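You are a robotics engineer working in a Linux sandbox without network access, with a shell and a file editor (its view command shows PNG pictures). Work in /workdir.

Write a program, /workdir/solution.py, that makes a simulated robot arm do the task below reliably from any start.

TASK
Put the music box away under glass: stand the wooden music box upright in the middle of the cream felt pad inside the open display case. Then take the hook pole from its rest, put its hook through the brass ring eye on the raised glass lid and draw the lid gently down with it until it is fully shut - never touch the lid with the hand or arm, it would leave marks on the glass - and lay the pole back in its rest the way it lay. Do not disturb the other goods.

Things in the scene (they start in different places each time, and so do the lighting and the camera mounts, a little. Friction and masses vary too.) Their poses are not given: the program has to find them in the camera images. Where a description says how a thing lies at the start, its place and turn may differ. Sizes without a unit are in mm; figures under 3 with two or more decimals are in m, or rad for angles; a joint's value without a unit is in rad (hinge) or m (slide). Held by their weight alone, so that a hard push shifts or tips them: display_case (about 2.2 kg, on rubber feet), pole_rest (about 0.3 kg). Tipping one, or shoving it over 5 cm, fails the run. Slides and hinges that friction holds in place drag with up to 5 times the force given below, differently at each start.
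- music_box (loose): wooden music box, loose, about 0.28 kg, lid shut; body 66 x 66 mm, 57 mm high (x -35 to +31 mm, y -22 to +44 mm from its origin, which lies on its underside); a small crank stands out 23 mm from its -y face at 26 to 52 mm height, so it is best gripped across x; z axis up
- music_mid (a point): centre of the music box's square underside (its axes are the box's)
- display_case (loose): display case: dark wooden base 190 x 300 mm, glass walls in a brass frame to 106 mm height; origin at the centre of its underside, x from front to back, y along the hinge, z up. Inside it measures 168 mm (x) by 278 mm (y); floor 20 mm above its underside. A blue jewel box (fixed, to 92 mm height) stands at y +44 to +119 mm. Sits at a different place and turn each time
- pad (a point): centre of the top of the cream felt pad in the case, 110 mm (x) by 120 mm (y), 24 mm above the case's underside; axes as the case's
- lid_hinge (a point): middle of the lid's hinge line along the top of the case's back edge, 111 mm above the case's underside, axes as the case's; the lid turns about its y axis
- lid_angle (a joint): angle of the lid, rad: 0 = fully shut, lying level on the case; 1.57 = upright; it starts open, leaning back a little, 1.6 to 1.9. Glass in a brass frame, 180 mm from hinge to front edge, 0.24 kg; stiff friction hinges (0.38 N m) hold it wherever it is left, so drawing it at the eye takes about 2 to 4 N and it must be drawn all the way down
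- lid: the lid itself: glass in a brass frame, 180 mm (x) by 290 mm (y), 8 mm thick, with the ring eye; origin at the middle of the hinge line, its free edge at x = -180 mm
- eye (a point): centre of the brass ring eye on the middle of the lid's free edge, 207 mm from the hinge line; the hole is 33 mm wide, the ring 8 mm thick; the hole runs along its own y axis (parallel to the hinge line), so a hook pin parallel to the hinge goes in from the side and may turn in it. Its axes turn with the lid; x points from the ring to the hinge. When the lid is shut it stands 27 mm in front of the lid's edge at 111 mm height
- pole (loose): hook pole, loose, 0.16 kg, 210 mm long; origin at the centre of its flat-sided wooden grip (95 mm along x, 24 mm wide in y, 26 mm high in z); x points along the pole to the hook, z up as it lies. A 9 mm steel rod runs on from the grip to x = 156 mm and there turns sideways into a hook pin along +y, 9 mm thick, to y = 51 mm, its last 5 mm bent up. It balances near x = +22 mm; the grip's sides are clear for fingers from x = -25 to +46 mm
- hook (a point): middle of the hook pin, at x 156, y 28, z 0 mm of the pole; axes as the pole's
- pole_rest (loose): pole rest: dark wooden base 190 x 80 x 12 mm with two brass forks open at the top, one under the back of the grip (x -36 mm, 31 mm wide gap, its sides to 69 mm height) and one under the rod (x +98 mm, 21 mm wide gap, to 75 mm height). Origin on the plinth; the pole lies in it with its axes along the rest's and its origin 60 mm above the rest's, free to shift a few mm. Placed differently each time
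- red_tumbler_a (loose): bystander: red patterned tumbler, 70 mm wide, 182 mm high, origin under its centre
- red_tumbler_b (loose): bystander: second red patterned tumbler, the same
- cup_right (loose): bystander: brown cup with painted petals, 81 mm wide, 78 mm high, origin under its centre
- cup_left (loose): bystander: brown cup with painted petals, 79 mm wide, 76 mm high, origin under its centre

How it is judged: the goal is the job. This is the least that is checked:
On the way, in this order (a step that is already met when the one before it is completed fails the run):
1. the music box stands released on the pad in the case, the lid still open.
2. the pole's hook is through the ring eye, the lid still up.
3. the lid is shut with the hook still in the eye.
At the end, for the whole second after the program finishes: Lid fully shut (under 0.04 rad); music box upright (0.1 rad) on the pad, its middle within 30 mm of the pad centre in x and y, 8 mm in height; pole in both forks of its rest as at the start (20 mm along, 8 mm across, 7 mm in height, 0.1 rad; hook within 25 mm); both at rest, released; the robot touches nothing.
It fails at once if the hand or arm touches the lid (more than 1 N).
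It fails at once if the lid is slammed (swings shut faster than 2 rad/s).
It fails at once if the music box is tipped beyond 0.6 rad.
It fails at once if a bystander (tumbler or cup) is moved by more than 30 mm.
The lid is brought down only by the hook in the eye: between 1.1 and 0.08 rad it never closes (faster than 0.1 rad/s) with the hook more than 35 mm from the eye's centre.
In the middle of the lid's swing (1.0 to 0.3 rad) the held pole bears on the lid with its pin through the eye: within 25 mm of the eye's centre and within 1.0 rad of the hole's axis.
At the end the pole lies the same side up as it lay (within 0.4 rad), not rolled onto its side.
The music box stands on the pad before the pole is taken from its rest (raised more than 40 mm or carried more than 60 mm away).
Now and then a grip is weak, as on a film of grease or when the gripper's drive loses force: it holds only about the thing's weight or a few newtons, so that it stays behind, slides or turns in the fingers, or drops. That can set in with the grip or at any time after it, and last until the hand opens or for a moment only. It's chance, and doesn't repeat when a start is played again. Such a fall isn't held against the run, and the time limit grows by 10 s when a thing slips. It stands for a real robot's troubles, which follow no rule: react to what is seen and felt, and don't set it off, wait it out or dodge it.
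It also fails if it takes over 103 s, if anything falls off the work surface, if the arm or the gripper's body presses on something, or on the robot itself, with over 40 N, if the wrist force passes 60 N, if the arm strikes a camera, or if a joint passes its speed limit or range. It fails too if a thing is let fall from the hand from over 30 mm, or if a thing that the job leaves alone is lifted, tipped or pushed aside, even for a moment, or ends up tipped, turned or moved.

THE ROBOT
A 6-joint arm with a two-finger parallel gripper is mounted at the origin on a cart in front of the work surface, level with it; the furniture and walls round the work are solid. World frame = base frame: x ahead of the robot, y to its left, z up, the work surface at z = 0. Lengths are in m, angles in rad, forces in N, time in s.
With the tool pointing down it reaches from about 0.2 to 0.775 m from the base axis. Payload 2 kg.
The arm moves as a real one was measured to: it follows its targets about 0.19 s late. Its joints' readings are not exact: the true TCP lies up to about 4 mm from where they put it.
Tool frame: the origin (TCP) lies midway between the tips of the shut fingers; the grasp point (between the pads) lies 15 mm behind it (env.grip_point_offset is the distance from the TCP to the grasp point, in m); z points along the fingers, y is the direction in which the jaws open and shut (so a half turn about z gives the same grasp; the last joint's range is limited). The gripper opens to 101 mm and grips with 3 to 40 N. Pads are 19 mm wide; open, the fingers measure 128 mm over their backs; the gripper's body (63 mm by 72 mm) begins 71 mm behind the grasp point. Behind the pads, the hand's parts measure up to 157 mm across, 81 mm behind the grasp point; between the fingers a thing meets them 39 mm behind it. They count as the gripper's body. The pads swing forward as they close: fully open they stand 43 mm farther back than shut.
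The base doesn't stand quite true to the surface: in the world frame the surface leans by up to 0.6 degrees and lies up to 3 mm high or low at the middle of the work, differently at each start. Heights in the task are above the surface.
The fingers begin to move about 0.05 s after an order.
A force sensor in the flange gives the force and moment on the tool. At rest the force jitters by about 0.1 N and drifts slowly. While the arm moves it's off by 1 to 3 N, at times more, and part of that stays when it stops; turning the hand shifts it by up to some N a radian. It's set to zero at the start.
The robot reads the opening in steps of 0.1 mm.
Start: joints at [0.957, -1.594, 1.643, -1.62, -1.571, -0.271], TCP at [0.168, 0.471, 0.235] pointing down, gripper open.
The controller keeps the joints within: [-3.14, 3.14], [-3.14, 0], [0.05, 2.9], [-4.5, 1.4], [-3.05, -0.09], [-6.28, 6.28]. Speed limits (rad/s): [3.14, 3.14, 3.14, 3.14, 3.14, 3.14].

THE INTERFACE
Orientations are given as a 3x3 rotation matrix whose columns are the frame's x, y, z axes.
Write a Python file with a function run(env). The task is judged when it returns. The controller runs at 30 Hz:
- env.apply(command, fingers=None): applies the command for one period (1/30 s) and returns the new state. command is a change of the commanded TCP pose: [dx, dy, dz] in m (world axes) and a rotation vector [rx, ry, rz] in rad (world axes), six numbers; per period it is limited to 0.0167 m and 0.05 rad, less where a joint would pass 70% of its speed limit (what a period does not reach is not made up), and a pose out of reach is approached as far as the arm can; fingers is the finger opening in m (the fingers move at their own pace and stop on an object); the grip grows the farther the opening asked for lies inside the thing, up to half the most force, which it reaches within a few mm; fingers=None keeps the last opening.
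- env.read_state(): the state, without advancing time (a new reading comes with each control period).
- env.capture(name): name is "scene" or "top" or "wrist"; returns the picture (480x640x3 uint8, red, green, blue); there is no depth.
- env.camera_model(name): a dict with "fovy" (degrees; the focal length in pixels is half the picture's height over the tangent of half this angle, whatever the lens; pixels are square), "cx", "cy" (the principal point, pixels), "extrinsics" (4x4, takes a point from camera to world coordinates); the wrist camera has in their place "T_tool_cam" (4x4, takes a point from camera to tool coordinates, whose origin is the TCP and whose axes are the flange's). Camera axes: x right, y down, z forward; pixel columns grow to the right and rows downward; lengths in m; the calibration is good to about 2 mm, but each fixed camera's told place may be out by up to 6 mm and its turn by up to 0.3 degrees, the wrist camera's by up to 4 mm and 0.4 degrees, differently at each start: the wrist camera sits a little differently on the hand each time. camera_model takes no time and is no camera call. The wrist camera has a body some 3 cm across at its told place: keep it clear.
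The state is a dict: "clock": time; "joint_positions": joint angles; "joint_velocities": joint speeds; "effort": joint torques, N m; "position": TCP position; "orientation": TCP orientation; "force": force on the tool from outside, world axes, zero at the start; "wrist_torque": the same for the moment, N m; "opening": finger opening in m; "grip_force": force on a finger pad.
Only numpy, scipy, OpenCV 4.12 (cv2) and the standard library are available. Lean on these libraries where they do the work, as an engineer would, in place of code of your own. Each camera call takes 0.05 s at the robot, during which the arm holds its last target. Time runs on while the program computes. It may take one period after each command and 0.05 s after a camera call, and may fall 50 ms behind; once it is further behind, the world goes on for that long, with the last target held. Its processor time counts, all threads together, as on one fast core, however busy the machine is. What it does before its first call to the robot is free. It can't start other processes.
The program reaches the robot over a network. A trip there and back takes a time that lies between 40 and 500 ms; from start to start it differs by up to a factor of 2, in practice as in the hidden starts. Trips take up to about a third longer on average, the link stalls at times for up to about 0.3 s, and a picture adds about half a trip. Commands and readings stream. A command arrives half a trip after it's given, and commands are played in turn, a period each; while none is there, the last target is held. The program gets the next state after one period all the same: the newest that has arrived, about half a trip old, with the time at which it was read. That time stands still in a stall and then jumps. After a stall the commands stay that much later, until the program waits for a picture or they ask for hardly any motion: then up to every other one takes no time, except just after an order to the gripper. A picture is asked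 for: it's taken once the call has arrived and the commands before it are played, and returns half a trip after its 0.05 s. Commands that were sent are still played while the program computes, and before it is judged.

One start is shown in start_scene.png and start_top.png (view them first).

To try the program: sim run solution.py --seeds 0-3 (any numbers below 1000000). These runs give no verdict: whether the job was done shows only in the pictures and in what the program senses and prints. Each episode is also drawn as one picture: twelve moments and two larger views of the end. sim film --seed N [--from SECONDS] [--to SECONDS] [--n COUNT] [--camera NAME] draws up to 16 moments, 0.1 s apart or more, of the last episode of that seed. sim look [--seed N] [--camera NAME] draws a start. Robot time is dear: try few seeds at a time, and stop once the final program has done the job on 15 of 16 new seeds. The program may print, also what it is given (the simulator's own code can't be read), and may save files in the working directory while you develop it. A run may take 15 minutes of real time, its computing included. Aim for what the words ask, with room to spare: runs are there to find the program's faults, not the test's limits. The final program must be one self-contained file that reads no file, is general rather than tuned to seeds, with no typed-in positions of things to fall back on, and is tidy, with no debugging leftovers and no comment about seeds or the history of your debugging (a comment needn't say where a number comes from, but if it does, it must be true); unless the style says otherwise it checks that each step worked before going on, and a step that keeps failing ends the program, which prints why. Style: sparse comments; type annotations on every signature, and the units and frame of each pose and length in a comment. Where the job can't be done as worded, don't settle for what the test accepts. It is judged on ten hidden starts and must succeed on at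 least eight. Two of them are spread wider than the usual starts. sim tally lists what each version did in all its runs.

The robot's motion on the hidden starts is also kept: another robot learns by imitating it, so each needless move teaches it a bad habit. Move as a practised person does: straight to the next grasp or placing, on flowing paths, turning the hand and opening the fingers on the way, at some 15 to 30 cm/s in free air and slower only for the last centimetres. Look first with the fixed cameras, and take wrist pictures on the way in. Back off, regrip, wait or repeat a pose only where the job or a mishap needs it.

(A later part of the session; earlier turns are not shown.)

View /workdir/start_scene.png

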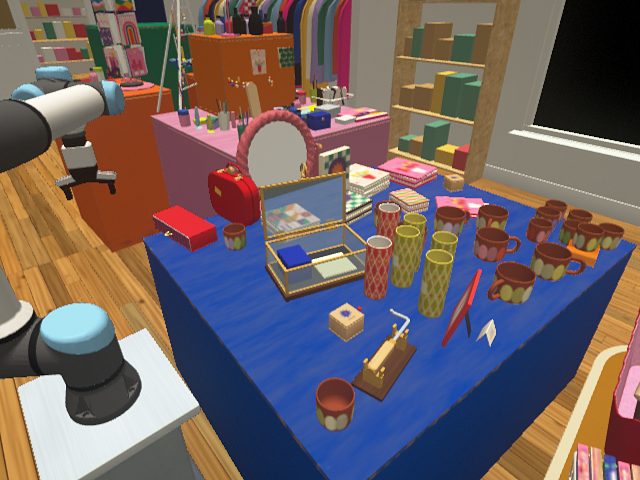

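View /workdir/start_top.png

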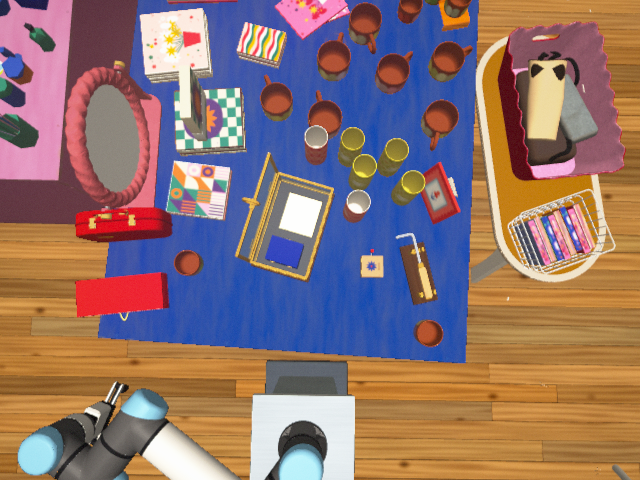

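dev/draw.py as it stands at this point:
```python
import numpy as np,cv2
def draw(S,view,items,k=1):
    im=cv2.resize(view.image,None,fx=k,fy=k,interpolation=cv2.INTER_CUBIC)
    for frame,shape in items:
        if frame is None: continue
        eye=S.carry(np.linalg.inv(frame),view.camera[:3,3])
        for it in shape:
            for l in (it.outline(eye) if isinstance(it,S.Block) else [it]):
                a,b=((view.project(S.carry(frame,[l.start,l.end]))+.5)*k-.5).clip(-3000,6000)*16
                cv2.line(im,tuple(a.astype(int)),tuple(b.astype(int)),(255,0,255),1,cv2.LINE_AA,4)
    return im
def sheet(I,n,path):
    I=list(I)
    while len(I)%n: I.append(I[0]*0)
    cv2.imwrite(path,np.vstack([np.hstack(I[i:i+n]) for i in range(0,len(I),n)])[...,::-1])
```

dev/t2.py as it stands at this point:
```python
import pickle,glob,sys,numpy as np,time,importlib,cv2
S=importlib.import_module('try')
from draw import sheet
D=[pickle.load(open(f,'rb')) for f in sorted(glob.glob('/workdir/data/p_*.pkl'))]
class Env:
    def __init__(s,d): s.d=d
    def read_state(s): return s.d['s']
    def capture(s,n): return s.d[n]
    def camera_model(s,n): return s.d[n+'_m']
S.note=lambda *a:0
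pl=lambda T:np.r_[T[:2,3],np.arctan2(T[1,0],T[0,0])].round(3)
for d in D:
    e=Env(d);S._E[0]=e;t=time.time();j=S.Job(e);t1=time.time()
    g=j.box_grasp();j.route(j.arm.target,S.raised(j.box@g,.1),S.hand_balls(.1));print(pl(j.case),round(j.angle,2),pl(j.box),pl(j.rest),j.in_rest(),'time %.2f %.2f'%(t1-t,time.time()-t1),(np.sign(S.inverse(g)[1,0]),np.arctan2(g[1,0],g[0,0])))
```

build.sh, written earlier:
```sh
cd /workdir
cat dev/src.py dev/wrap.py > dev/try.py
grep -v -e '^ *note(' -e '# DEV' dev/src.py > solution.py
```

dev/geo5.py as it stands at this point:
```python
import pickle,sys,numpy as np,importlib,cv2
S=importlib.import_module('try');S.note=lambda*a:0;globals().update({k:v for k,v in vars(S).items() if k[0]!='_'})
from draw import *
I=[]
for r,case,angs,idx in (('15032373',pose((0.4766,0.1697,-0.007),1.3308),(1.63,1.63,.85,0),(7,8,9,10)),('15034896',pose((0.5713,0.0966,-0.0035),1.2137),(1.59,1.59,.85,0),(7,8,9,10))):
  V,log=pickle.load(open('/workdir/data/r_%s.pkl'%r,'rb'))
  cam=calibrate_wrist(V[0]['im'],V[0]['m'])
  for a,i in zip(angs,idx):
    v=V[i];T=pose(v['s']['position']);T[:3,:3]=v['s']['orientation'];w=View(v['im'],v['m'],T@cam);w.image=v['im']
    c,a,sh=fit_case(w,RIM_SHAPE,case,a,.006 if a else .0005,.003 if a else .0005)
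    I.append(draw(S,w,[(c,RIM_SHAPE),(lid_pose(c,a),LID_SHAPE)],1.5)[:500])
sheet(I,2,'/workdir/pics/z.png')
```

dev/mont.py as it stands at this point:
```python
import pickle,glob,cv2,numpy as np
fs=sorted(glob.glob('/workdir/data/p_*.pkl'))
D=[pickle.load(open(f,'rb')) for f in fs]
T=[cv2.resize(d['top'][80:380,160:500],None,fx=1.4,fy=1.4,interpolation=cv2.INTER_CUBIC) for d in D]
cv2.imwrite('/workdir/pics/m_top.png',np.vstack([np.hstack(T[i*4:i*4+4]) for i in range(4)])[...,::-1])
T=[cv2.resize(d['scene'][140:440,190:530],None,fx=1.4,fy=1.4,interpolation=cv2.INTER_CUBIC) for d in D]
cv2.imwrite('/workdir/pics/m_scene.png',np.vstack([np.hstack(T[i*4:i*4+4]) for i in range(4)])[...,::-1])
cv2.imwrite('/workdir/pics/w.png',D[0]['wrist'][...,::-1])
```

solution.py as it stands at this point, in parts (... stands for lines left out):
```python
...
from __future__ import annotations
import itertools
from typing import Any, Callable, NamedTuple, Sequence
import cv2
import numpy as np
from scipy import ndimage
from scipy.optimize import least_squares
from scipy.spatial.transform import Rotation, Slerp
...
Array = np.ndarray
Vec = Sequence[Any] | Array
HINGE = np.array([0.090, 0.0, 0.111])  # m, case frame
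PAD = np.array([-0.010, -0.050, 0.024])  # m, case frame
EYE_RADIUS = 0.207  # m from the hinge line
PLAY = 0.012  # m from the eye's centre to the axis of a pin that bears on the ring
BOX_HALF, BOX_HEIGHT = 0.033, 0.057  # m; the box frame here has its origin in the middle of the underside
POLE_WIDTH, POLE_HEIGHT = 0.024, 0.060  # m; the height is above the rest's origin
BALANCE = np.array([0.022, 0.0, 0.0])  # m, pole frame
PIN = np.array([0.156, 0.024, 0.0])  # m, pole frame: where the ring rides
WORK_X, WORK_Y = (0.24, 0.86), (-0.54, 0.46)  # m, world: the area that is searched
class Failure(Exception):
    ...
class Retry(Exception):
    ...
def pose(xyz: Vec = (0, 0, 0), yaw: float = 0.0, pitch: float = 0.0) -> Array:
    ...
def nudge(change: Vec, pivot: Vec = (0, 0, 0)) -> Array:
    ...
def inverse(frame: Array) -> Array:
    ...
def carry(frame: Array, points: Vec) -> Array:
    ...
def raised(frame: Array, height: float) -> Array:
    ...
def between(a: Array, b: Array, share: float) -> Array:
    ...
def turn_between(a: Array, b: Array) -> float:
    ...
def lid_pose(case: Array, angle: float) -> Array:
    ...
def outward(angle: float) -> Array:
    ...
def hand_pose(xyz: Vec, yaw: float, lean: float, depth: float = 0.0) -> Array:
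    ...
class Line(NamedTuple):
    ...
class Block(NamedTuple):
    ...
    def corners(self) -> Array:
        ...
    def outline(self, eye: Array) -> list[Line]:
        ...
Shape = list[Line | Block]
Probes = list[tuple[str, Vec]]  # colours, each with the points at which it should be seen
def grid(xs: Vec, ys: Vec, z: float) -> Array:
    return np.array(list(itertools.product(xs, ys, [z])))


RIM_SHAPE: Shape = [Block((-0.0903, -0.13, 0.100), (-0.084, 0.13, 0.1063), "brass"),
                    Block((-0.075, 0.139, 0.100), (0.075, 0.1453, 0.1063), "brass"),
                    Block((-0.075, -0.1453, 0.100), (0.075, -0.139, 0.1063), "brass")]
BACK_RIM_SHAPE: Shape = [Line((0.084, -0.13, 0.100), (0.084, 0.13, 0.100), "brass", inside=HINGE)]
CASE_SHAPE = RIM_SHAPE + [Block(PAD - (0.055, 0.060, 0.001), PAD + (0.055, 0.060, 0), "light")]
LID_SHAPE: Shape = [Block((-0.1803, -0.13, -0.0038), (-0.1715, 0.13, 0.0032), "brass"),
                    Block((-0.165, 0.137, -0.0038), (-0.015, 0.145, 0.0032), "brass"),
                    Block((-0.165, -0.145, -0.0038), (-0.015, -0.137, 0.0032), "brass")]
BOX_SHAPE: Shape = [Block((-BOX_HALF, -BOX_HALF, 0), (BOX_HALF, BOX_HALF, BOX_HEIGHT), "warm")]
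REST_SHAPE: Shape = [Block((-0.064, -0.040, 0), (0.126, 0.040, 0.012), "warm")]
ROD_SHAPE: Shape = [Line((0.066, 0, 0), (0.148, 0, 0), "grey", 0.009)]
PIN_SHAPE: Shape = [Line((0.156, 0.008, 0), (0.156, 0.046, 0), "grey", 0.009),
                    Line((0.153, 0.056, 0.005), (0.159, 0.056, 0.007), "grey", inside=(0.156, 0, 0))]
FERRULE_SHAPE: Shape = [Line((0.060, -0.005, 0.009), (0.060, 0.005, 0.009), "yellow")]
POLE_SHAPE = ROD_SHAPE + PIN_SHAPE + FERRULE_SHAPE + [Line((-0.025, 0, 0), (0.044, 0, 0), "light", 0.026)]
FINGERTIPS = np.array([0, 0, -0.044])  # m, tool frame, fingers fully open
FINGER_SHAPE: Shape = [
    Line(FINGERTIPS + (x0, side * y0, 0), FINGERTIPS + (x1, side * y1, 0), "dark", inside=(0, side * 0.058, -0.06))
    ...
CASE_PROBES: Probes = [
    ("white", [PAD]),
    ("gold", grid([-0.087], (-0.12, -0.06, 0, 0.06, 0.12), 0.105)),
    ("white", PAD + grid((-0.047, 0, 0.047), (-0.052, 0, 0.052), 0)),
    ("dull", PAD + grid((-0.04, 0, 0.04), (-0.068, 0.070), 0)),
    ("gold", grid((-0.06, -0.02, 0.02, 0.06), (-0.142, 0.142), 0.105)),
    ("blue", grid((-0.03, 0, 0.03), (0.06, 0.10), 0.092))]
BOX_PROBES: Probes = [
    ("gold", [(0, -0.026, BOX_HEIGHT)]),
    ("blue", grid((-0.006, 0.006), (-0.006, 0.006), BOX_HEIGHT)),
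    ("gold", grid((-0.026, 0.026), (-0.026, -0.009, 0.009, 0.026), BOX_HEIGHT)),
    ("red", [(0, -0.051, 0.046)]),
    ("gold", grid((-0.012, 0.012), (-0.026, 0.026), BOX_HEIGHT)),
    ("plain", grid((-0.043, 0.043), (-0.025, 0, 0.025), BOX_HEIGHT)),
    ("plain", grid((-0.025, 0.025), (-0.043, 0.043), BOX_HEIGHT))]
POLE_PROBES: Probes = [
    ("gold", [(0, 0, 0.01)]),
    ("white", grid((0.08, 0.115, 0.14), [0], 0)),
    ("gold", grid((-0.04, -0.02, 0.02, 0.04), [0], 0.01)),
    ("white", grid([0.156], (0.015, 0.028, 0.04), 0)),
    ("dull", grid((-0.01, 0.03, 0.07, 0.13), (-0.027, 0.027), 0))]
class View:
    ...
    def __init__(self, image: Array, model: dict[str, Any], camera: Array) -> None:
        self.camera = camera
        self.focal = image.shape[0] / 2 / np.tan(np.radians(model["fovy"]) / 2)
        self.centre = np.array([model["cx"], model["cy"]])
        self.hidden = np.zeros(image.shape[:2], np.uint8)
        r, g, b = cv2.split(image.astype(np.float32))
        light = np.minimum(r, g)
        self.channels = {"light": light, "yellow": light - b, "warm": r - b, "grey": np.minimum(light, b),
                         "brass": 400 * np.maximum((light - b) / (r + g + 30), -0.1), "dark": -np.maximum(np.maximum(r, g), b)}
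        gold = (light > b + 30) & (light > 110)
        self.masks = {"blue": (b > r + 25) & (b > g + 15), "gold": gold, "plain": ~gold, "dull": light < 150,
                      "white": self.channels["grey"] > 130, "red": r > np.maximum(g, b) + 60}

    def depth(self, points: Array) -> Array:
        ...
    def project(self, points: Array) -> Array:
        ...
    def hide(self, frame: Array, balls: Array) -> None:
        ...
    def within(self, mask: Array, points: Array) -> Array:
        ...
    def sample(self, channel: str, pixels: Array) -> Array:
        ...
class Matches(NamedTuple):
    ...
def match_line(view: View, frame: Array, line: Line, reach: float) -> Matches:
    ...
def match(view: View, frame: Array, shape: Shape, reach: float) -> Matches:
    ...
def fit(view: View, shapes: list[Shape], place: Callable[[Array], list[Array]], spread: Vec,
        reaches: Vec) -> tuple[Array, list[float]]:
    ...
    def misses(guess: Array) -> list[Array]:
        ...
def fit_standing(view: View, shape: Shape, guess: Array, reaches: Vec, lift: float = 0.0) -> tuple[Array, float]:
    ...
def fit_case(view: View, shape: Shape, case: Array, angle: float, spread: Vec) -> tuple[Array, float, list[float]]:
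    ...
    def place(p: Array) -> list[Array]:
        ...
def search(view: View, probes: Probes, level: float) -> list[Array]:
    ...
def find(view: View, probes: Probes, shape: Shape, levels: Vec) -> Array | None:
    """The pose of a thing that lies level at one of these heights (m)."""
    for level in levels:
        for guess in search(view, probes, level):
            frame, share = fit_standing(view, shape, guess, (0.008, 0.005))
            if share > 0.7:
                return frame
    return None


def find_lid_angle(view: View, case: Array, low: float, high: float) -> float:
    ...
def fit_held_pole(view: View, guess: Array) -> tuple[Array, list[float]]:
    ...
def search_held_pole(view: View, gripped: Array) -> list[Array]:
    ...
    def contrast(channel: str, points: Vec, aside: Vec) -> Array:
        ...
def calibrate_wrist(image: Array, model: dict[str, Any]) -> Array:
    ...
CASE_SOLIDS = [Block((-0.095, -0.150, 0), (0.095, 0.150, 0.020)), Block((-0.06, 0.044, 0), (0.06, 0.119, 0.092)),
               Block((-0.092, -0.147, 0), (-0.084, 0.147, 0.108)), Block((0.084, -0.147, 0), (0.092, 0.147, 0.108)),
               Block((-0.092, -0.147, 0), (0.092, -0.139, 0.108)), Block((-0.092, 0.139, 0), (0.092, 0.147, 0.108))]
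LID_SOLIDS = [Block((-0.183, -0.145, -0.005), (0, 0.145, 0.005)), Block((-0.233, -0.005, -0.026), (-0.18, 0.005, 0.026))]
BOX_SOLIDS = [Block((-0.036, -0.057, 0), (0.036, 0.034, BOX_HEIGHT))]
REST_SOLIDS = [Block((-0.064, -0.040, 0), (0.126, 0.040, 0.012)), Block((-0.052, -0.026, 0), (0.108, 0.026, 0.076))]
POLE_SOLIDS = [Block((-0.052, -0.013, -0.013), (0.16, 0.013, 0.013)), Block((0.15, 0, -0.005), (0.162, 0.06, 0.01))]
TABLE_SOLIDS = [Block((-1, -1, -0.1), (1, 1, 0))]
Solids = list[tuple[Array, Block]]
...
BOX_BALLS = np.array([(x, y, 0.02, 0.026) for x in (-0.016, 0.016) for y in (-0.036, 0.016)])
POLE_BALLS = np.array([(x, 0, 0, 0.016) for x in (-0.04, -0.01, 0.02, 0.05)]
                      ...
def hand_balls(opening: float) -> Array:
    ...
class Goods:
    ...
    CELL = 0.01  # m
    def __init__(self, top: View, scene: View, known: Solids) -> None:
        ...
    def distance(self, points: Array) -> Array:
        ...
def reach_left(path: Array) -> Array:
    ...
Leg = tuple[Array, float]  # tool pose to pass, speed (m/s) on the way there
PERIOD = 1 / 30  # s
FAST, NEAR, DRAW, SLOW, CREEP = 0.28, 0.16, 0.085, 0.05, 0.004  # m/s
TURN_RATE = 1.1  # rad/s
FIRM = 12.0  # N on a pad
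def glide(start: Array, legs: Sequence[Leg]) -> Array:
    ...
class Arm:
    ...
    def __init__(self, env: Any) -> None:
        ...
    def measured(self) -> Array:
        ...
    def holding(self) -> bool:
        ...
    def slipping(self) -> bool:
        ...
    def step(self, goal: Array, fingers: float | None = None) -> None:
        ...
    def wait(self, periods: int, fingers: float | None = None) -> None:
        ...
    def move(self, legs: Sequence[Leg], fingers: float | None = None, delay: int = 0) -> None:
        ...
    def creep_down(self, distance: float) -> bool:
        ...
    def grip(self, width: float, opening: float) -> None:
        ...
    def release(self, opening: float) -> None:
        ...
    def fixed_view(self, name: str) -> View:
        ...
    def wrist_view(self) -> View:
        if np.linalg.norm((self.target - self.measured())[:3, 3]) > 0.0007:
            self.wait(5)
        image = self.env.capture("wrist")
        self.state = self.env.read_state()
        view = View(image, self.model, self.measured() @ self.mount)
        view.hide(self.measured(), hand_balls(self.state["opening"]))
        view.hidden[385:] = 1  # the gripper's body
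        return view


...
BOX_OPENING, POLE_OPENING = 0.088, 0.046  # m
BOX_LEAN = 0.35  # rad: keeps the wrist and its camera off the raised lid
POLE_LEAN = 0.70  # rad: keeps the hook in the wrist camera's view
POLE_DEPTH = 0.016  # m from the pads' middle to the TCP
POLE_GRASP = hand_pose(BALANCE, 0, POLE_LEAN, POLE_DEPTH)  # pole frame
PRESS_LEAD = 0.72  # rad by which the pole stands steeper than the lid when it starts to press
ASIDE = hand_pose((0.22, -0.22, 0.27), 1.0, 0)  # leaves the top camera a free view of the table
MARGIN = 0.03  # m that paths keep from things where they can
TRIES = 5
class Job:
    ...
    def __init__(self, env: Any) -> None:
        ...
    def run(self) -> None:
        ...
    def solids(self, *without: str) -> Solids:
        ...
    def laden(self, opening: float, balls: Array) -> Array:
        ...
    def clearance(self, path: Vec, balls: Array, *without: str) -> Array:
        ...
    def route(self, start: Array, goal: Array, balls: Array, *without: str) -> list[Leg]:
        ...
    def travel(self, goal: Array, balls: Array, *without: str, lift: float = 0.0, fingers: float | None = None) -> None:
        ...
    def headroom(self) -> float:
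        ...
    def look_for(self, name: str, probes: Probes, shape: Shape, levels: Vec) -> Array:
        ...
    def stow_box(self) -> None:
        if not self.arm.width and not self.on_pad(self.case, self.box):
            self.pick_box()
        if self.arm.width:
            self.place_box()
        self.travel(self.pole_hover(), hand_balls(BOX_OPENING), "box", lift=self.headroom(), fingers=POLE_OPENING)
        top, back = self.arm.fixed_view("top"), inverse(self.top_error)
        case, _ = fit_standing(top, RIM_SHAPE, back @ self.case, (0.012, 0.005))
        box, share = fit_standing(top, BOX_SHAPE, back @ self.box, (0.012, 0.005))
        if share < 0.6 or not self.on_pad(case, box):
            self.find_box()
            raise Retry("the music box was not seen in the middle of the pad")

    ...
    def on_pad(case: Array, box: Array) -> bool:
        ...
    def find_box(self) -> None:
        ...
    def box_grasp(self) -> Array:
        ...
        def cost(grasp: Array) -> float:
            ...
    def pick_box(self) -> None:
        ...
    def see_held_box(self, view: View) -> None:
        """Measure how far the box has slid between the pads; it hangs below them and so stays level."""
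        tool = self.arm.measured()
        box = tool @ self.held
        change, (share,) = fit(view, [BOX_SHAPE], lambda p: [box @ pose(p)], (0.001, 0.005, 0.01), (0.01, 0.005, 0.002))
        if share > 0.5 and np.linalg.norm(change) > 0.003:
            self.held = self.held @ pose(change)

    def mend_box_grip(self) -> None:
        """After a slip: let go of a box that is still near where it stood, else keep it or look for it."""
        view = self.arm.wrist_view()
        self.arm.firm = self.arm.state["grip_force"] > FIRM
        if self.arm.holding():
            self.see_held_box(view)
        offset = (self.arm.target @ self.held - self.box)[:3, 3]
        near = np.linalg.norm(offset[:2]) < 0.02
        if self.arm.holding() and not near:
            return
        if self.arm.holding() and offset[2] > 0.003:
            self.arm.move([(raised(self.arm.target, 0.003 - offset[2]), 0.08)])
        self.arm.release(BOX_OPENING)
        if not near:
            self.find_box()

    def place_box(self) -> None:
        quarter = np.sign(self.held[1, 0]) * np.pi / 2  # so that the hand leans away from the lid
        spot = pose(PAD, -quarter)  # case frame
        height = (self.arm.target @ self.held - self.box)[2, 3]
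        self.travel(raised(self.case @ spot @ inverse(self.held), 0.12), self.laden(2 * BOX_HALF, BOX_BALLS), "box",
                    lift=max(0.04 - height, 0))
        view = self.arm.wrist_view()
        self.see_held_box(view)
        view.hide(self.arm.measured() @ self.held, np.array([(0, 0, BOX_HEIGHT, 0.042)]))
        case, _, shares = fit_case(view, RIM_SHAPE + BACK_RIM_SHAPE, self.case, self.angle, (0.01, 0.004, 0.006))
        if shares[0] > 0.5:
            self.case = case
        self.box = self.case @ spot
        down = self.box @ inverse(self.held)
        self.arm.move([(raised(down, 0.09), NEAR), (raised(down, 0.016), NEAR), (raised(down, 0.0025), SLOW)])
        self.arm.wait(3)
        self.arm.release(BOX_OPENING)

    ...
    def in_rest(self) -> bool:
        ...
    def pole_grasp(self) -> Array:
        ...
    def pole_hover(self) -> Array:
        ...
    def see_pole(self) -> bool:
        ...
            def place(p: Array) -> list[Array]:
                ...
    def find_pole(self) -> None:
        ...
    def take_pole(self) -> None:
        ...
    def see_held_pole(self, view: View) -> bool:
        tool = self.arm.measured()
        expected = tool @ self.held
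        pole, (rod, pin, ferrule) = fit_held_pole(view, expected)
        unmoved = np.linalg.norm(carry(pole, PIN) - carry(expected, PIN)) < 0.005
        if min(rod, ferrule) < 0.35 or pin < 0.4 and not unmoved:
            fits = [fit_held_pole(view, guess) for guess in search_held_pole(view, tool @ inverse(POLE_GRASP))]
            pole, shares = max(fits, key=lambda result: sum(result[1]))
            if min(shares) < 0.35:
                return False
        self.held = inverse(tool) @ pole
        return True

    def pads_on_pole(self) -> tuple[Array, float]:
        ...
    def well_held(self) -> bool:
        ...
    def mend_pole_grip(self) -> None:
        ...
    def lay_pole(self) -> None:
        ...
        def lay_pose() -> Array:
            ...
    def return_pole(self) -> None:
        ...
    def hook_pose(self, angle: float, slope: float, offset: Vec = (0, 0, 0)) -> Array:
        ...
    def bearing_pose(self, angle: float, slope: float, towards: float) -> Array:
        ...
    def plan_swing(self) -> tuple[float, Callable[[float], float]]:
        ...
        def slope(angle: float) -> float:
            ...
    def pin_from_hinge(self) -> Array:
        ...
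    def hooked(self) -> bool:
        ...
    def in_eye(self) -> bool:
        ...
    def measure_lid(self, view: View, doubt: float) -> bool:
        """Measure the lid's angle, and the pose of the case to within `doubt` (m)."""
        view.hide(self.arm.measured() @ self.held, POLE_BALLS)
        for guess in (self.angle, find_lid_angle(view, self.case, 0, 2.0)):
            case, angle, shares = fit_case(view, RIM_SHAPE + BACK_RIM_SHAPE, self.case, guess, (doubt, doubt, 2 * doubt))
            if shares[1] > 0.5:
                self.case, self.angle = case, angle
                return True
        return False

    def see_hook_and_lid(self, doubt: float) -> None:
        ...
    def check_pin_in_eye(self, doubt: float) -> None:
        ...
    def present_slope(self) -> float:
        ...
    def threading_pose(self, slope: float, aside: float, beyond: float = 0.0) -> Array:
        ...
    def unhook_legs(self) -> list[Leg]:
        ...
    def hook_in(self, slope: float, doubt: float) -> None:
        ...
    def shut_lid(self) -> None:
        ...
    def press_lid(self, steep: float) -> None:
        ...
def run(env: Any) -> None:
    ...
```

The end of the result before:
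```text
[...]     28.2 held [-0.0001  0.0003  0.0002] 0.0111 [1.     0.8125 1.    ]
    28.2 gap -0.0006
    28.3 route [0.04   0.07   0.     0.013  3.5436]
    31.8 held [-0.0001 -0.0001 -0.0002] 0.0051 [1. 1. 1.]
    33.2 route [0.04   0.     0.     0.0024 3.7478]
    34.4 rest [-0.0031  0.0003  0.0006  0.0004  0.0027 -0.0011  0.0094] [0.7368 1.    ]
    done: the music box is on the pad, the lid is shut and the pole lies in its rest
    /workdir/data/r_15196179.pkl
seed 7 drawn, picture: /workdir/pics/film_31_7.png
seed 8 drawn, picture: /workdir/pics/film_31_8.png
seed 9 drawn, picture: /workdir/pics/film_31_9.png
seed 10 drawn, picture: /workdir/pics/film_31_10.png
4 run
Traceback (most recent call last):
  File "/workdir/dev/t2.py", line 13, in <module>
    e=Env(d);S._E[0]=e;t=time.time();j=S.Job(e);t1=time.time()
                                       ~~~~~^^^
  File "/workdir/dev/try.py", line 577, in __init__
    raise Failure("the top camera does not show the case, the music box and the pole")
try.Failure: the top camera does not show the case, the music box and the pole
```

```bash
cd /workdir; python3 - <<'E'
s=open('dev/src.py').read()
s=s.replace('''"brass": 400 * np.maximum((light - b) / (r + g + 30), -0.1), "dark": -np.maximum(np.maximum(r, g), b)}''','''"brass": 400 * np.maximum((light - b) / (r + g + 30), -0.1),
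                         "wood": -400 * np.clip(np.abs((r - b) / (r + b + 1) - 0.28), 0.06, 0.25),
                         "dark": -np.maximum(np.maximum(r, g), b)}''')
s=s.replace('''REST_SHAPE: Shape''','''BOX_TOP_SHAPE: Shape = [Block((-BOX_HALF, -BOX_HALF, BOX_HEIGHT - 0.001), (BOX_HALF, BOX_HALF, BOX_HEIGHT), "wood")]
REST_SHAPE: Shape''')
open('dev/src.py','w').write(s)
E
sh dev/build.sh; cat > dev/t3.py <<'E'
import pickle,sys,glob,numpy as np,importlib,cv2
S=importlib.import_module('try');S.note=lambda*a:0;globals().update({k:v for k,v in vars(S).items() if k[0]!='_'})
from draw import *
np.set_printoptions(suppress=True,precision=4,linewidth=200)
I=[]
for f in sorted(glob.glob('/workdir/data/r_15*.pkl')):
  V,log=pickle.load(open(f,'rb'));cam=calibrate_wrist(V[0]['im'],V[0]['m'])
  for v in V:
    if v['n']=='wrist' and .06<v['s']['opening']<.07:
      w=View(v['im'],v['m'],cam);w.image=v['im'];w.hide(np.eye(4),hand_balls(.066));w.hidden[385:]=1
      box=inverse(hand_pose((0,0,.042),np.pi/2,BOX_LEAN,.028))
      o=[fit(w,[sh],lambda p:[box@pose(p)],(.001,.005,.01),(.01,.005,.002)) for sh in (BOX_SHAPE,BOX_TOP_SHAPE)];print(f[-12:],o)
      I.append(draw(S,w,[(box@pose(o[1][0]),BOX_TOP_SHAPE)],2)[340:800,460:1060])
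sheet(I,3,'/workdir/pics/z.png')
for f in sorted(glob.glob('/workdir/data/p_*.pkl')):
    d=pickle.load(open(f,'rb'));w=View(d['top'],d['top_m'],d['top_m']['extrinsics'])
    print([[round(fit_standing(w,sh,g,(.008,.005))[1],2).item() for g in search(w,p,l)] for p,sh,l in ((CASE_PROBES,CASE_SHAPE,0),(BOX_PROBES,BOX_SHAPE,0),(POLE_PROBES,POLE_SHAPE,.06))])
E
python3 dev/t3.py
```

View /workdir/pics/z.png

```text
15032373.pkl [(array([0.0004, 0.0015, 0.0015]), [np.float64(0.8275862068965517)]), (array([-0.0001,  0.0017, -0.002 ]), [np.float64(0.7021276595744681)])]
15034896.pkl [(array([ 0.    ,  0.0017, -0.0032]), [np.float64(0.6444444444444445)]), (array([ 0.0001,  0.0016, -0.0027]), [np.float64(0.6444444444444445)])]
15036146.pkl [(array([ 0.0006,  0.0011, -0.0034]), [np.float64(0.5777777777777777)]), (array([-0.0002,  0.0008,  0.0004]), [np.float64(0.5777777777777777)])]
15049964.pkl [(array([-0.    , -0.0001, -0.0148]), [np.float64(0.75)]), (array([-0.    , -0.0001, -0.0151]), [np.float64(0.75)])]
15049964.pkl [(array([ 0.0002, -0.    , -0.001 ]), [np.float64(0.75)]), (array([ 0.0002,  0.    , -0.0011]), [np.float64(0.8571428571428571)])]
15194845.pkl [(array([0.0006, 0.0012, 0.0034]), [np.float64(0.8064516129032258)]), (array([0.0005, 0.0012, 0.0035]), [np.float64(0.9333333333333333)])]
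15196179.pkl [(array([-0.0021,  0.0031,  0.0063]), [np.float64(0.8)]), (array([-0.0047,  0.0029,  0.0146]), [np.float64(0.9655172413793104)])]
15199830.pkl [(array([ 0.0002,  0.0011, -0.0005]), [np.float64(0.7586206896551724)]), (array([ 0.0002,  0.0011, -0.0004]), [np.float64(0.7241379310344828)])]
15202806.pkl [(array([ 0.0003, -0.0004,  0.0004]), [np.float64(0.6551724137931034)]), (array([ 0.0004, -0.0003,  0.0012]), [np.float64(0.7931034482758621)])]
[[0.8, 0.43, 0.45, 0.3], [1.0, 0.23, 0.14, 0.31], [1.0, 0.58, 0.0, 1.0]]
[[0.74, 0.34, 0.6, 0.25], [1.0, 0.25, 0.0, 0.31], [1.0, 0.0, 0.08, 0.0]]
[[0.83, 0.4, 0.45, 0.38], [1.0, 0.23, 0.09, 0.19], [1.0, 0.08, 0.17, 0.17]]
[[0.74, 0.37, 0.27, 0.35], [1.0, 0.56, 0.31, 0.14], [1.0, 0.25, 0.0, 0.17]]
[[0.7, 0.36, 0.42, 0.43], [1.0, 0.23, 0.09, 0.0], [1.0, 0.0, 0.08, 0.17]]
[[0.74, 0.53, 0.27, 0.3], [1.0, 0.09, 0.27, 0.09], [1.0, 0.17, 0.0, 0.0]]
[[0.73, 0.34, 0.41, 0.4], [1.0, 0.5, 0.12, 0.0], [1.0, 0.0, 0.0, 0.33]]
[[0.89, 0.41, 0.4, 0.2], [1.0, 0.0, 0.05, 0.14], [1.0, 0.0, 0.08, 0.08]]
[[0.77, 0.34, 0.56, 0.46], [1.0, 0.32, 0.23, 0.27], [1.0, 0.0, 0.08, 0.0]]
[[0.85, 0.41, 0.31, 0.28], [1.0, 0.36, 0.14, 0.0], [1.0, 0.08, 0.17, 0.0]]
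[[1.0, 0.39, 0.16, 0.65], [1.0, 0.14, 0.0, 0.14], [1.0, 0.08, 0.75, 0.08]]
[[1.0, 0.37, 0.67, 0.34], [1.0, 0.25, 0.23, 0.14], [1.0, 0.17, 0.0, 0.5]]
[[0.73, 0.36, 0.37, 0.35], [1.0, 0.0, 0.18, 0.12], [1.0, 0.5, 0.0, 0.08]]
[[0.83, 0.49, 0.33, 0.38], [1.0, 0.14, 0.05, 0.35], [1.0, 0.0, 0.25, 0.33]]
[[1.0, 0.38, 0.27, 0.81], [1.0, 0.41, 0.12, 0.18], [1.0, 0.58, 0.5, 0.08]]
[[1.0, 0.33, 0.27, 0.25], [1.0, 0.19, 0.12, 0.18], [1.0, 0.0, 0.0, 0.17]]
```

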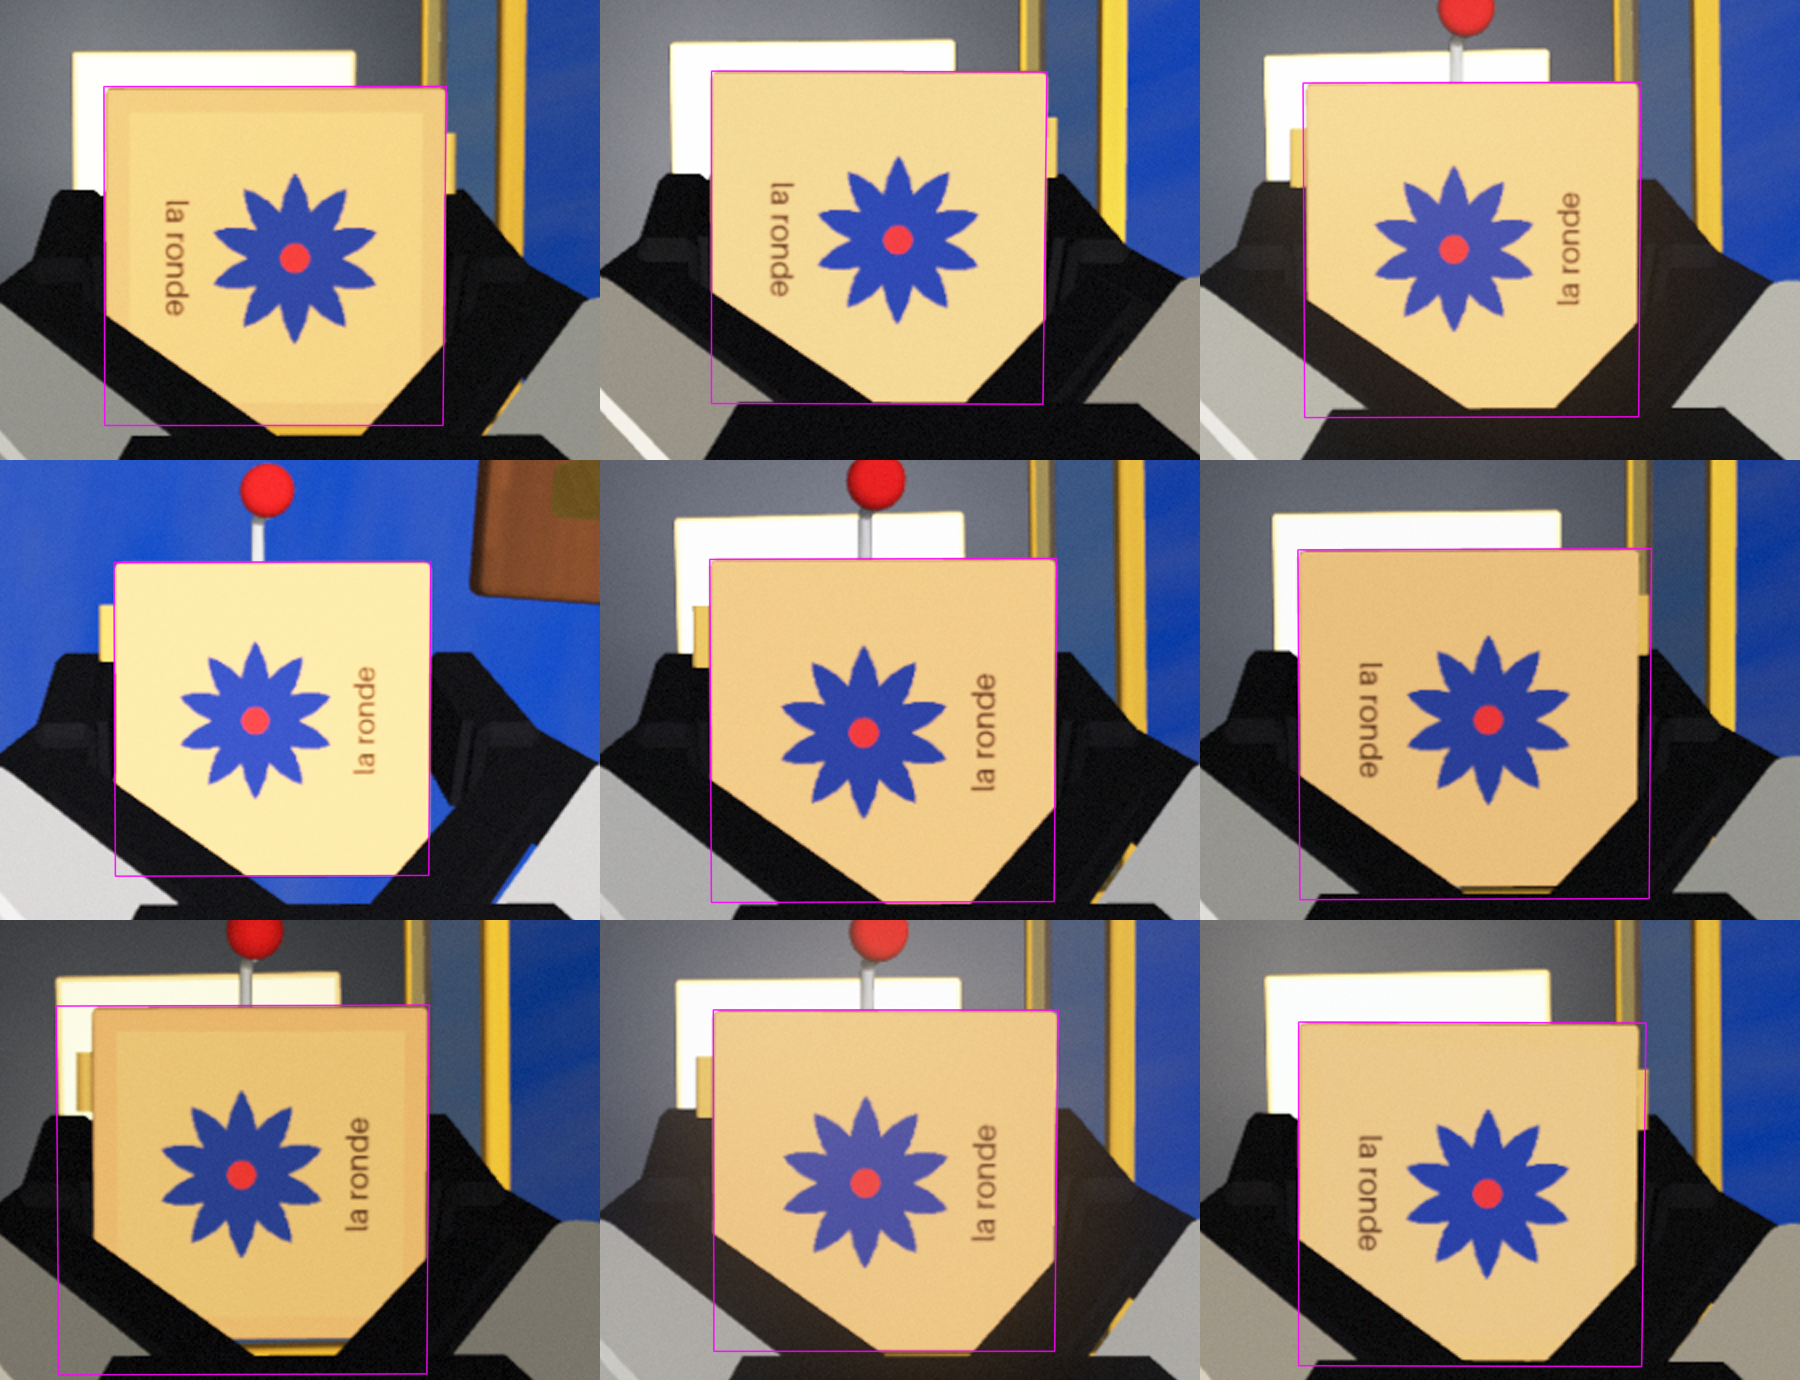

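```bash
cd /workdir; python3 - <<'E'
s=open('dev/src.py').read()
def rep(a,b):
    global s
    assert s.count(a)>=1,a
    s=s.replace(a,b)
a=s.index("BOX_TOP_SHAPE:");b=s.index("REST_SHAPE: Shape")
s=s[:a]+'''HELD_BOX_SHAPE: Shape = [  # the top's edges: against the black fingers, and free
    line for edge in (-BOX_HALF, BOX_HALF) for line in (
        Line((edge, -0.009, BOX_HEIGHT), (edge, 0.009, BOX_HEIGHT), "light", inside=(0, 0, BOX_HEIGHT)),
        Line((-0.02, edge, BOX_HEIGHT), (0.02, edge, BOX_HEIGHT), "warm", inside=(0, 0, BOX_HEIGHT)))]
'''+s[b:]
rep('''                         "wood": -400 * np.clip(np.abs((r - b) / (r + b + 1) - 0.28), 0.06, 0.25),
''','')
rep('''"brass")]
BACK_RIM_SHAPE: Shape = [Line(''','''"brass"),
                    Line(''')
rep(" + BACK_RIM_SHAPE","")
rep('''CASE_SHAPE = RIM_SHAPE + [Block(''','''FAR_RIM_SHAPE: Shape = [Line((-0.087, -0.14, 0.104), (-0.087, 0.14, 0.104), "yellow", 0.007),
                        *(Line((-0.087, y, 0.104), (0.087, y, 0.104), "yellow", 0.007) for y in (-0.142, 0.142))]
CASE_SHAPE = FAR_RIM_SHAPE + [Block(''')
rep("fit_standing(top, RIM_SHAPE","fit_standing(top, FAR_RIM_SHAPE")
rep("if share > 0.7:\n                return frame","if share > 0.65:\n                return frame")
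a=s.index("        tool = self.arm.measured()\n        box = tool");b=s.index("    def mend_box_grip")
s=s[:a]+'''        box = self.arm.measured() @ self.held
        view.hidden[:330] = 0
        change, (share,) = fit(view, [HELD_BOX_SHAPE], lambda p: [box @ pose(p)], (0.001, 0.005, 0.01), (0.008, 0.004, 0.002))
        note('heldbox', change, share)
        if share > 0.5 and change[2] < -0.003:
            self.held = self.held @ pose(change)

'''+s[b:]
rep('''        self.see_held_box(view)
        view.hide(''','''        view.hide(''')
rep('''            self.case = case
        self.box = self.case @ spot''','''            self.case = case
        self.see_held_box(view)
        self.box = self.case @ spot''')
open('dev/src.py','w').write(s)
E
sh dev/build.sh; sed -i 's/BOX_SHAPE,BOX_TOP_SHAPE/HELD_BOX_SHAPE,/; s/BOX_TOP_SHAPE/HELD_BOX_SHAPE/; s/o\[1\]/o[0]/; s/w.hidden\[385:\]=1/w.hidden[385:]=1;w.hidden[:330]=0/; s/(.01,.005,.002)/(.008,.004,.002)/' dev/t3.py; python3 dev/t3.py | cut -c1-110; python3 dev/t2.py | cut -c1-90
```

```text
15032373.pkl [(array([-0.0001,  0.0015, -0.0006]), [np.float64(0.72)])]
15034896.pkl [(array([ 0.0001,  0.0017, -0.0028]), [np.float64(0.86)])]
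15036146.pkl [(array([ 0.0002,  0.0012, -0.0031]), [np.float64(0.8333333333333334)])]
15049964.pkl [(array([ 0.0001, -0.0001, -0.0151]), [np.float64(0.8958333333333334)])]
15049964.pkl [(array([ 0.0002, -0.    , -0.0011]), [np.float64(1.0)])]
15194845.pkl [(array([ 0.    ,  0.0013, -0.0016]), [np.float64(0.7)])]
15196179.pkl [(array([ 0.0002,  0.0035, -0.001 ]), [np.float64(0.9)])]
15199830.pkl [(array([ 0.0002,  0.0011, -0.0009]), [np.float64(1.0)])]
15202806.pkl [(array([ 0.0001, -0.0003, -0.0018]), [np.float64(1.0)])]
[[1.0, 0.53, 0.47, 0.33], [1.0, 0.23, 0.14, 0.31], [1.0, 0.58, 0.0, 1.0]]
[[1.0, 0.38, 0.61, 0.2], [1.0, 0.25, 0.0, 0.31], [1.0, 0.0, 0.08, 0.0]]
[[1.0, 0.42, 0.44, 0.41], [1.0, 0.23, 0.09, 0.19], [1.0, 0.08, 0.17, 0.17]]
[[1.0, 0.39, 0.34, 0.36], [1.0, 0.56, 0.31, 0.14], [1.0, 0.25, 0.0, 0.17]]
[[1.0, 0.38, 0.45, 0.39], [1.0, 0.23, 0.09, 0.0], [1.0, 0.0, 0.08, 0.17]]
[[1.0, 0.38, 0.27, 0.3], [1.0, 0.09, 0.27, 0.09], [1.0, 0.17, 0.0, 0.0]]
[[1.0, 0.44, 0.36, 0.39], [1.0, 0.5, 0.12, 0.0], [1.0, 0.0, 0.0, 0.33]]
[[1.0, 0.42, 0.34, 0.23], [1.0, 0.0, 0.05, 0.14], [1.0, 0.0, 0.08, 0.08]]
[[1.0, 0.42, 0.58, 0.38], [1.0, 0.32, 0.23, 0.27], [1.0, 0.0, 0.08, 0.0]]
[[1.0, 0.52, 0.31, 0.28], [1.0, 0.36, 0.14, 0.0], [1.0, 0.08, 0.17, 0.0]]
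[[1.0, 0.42, 0.17, 0.63], [1.0, 0.14, 0.0, 0.14], [1.0, 0.08, 0.75, 0.08]]
[[1.0, 0.42, 0.58, 0.31], [1.0, 0.25, 0.23, 0.14], [1.0, 0.17, 0.0, 0.5]]
[[1.0, 0.48, 0.33, 0.44], [1.0, 0.0, 0.18, 0.12], [1.0, 0.5, 0.0, 0.08]]
[[1.0, 0.55, 0.33, 0.3], [1.0, 0.14, 0.05, 0.35], [1.0, 0.0, 0.25, 0.33]]
[[1.0, 0.45, 0.3, 0.78], [1.0, 0.41, 0.12, 0.18], [1.0, 0.58, 0.5, 0.08]]
[[1.0, 0.41, 0.22, 0.23], [1.0, 0.19, 0.12, 0.18], [1.0, 0.0, 0.0, 0.17]]
[0.555 0.169 1.426] 1.69 [ 0.478 -0.016  3.096] [ 0.503 -0.191  0.026] True time 0.53 0.05
[0.497 0.143 1.101] 1.84 [ 0.377 -0.179  1.677] [ 0.557 -0.32   0.02 ] True time 0.49 0.05
[0.628 0.103 1.131] 1.77 [ 0.482 -0.027  1.753] [ 0.565 -0.313 -0.114] True time 0.49 0.04
[0.475 0.163 1.307] 1.62 [ 0.541 -0.165  0.427] [ 0.541 -0.28   0.117] True time 0.44 0.05
[0.506 0.185 1.119] 1.78 [ 0.456 -0.126 -3.042] [ 0.554 -0.235  0.183] True time 0.43 0.05
[0.571 0.095 1.195] 1.61 [ 0.407 -0.163  0.881] [ 0.549 -0.232 -0.23 ] True time 0.47 0.05
[0.541 0.128 1.232] 1.9 [ 0.42  -0.105  1.734] [ 0.524 -0.197  0.094] True time 0.53 0.06 
[0.542 0.102 1.185] 1.68 [ 0.471 -0.181 -0.249] [ 0.508 -0.405  0.153] True time 0.56 0.05
[0.502 0.185 1.367] 1.82 [ 0.46  -0.007 -2.036] [ 0.6   -0.277 -0.238] True time 0.48 0.04
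[0.528 0.117 1.375] 1.87 [ 0.543 -0.181 -1.25 ] [ 0.538 -0.311 -0.196] True time 0.40 0.05
[0.482 0.017 1.11 ] 1.64 [ 0.351 -0.243  2.465] [ 0.515 -0.23   0.224] True time 0.46 0.05
[0.494 0.1   1.147] 1.75 [ 0.395 -0.169 -3.006] [ 0.487 -0.313 -0.041] True time 0.49 0.05
[0.573 0.119 1.191] 1.62 [ 0.447 -0.026  0.477] [ 0.575 -0.346  0.205] True time 0.40 0.04
[0.642 0.088 1.163] 1.7 [ 0.471 -0.05  -1.776] [ 0.533 -0.327  0.193] True time 0.42 0.04 
[0.486 0.205 1.406] 1.79 [0.503 0.004 1.491] [ 0.497 -0.355 -0.013] True time 0.48 0.04 (n
[0.505 0.09  1.115] 1.76 [ 0.403 -0.183 -2.339] [ 0.511 -0.291 -0.02 ] True time 0.43 0.05
```

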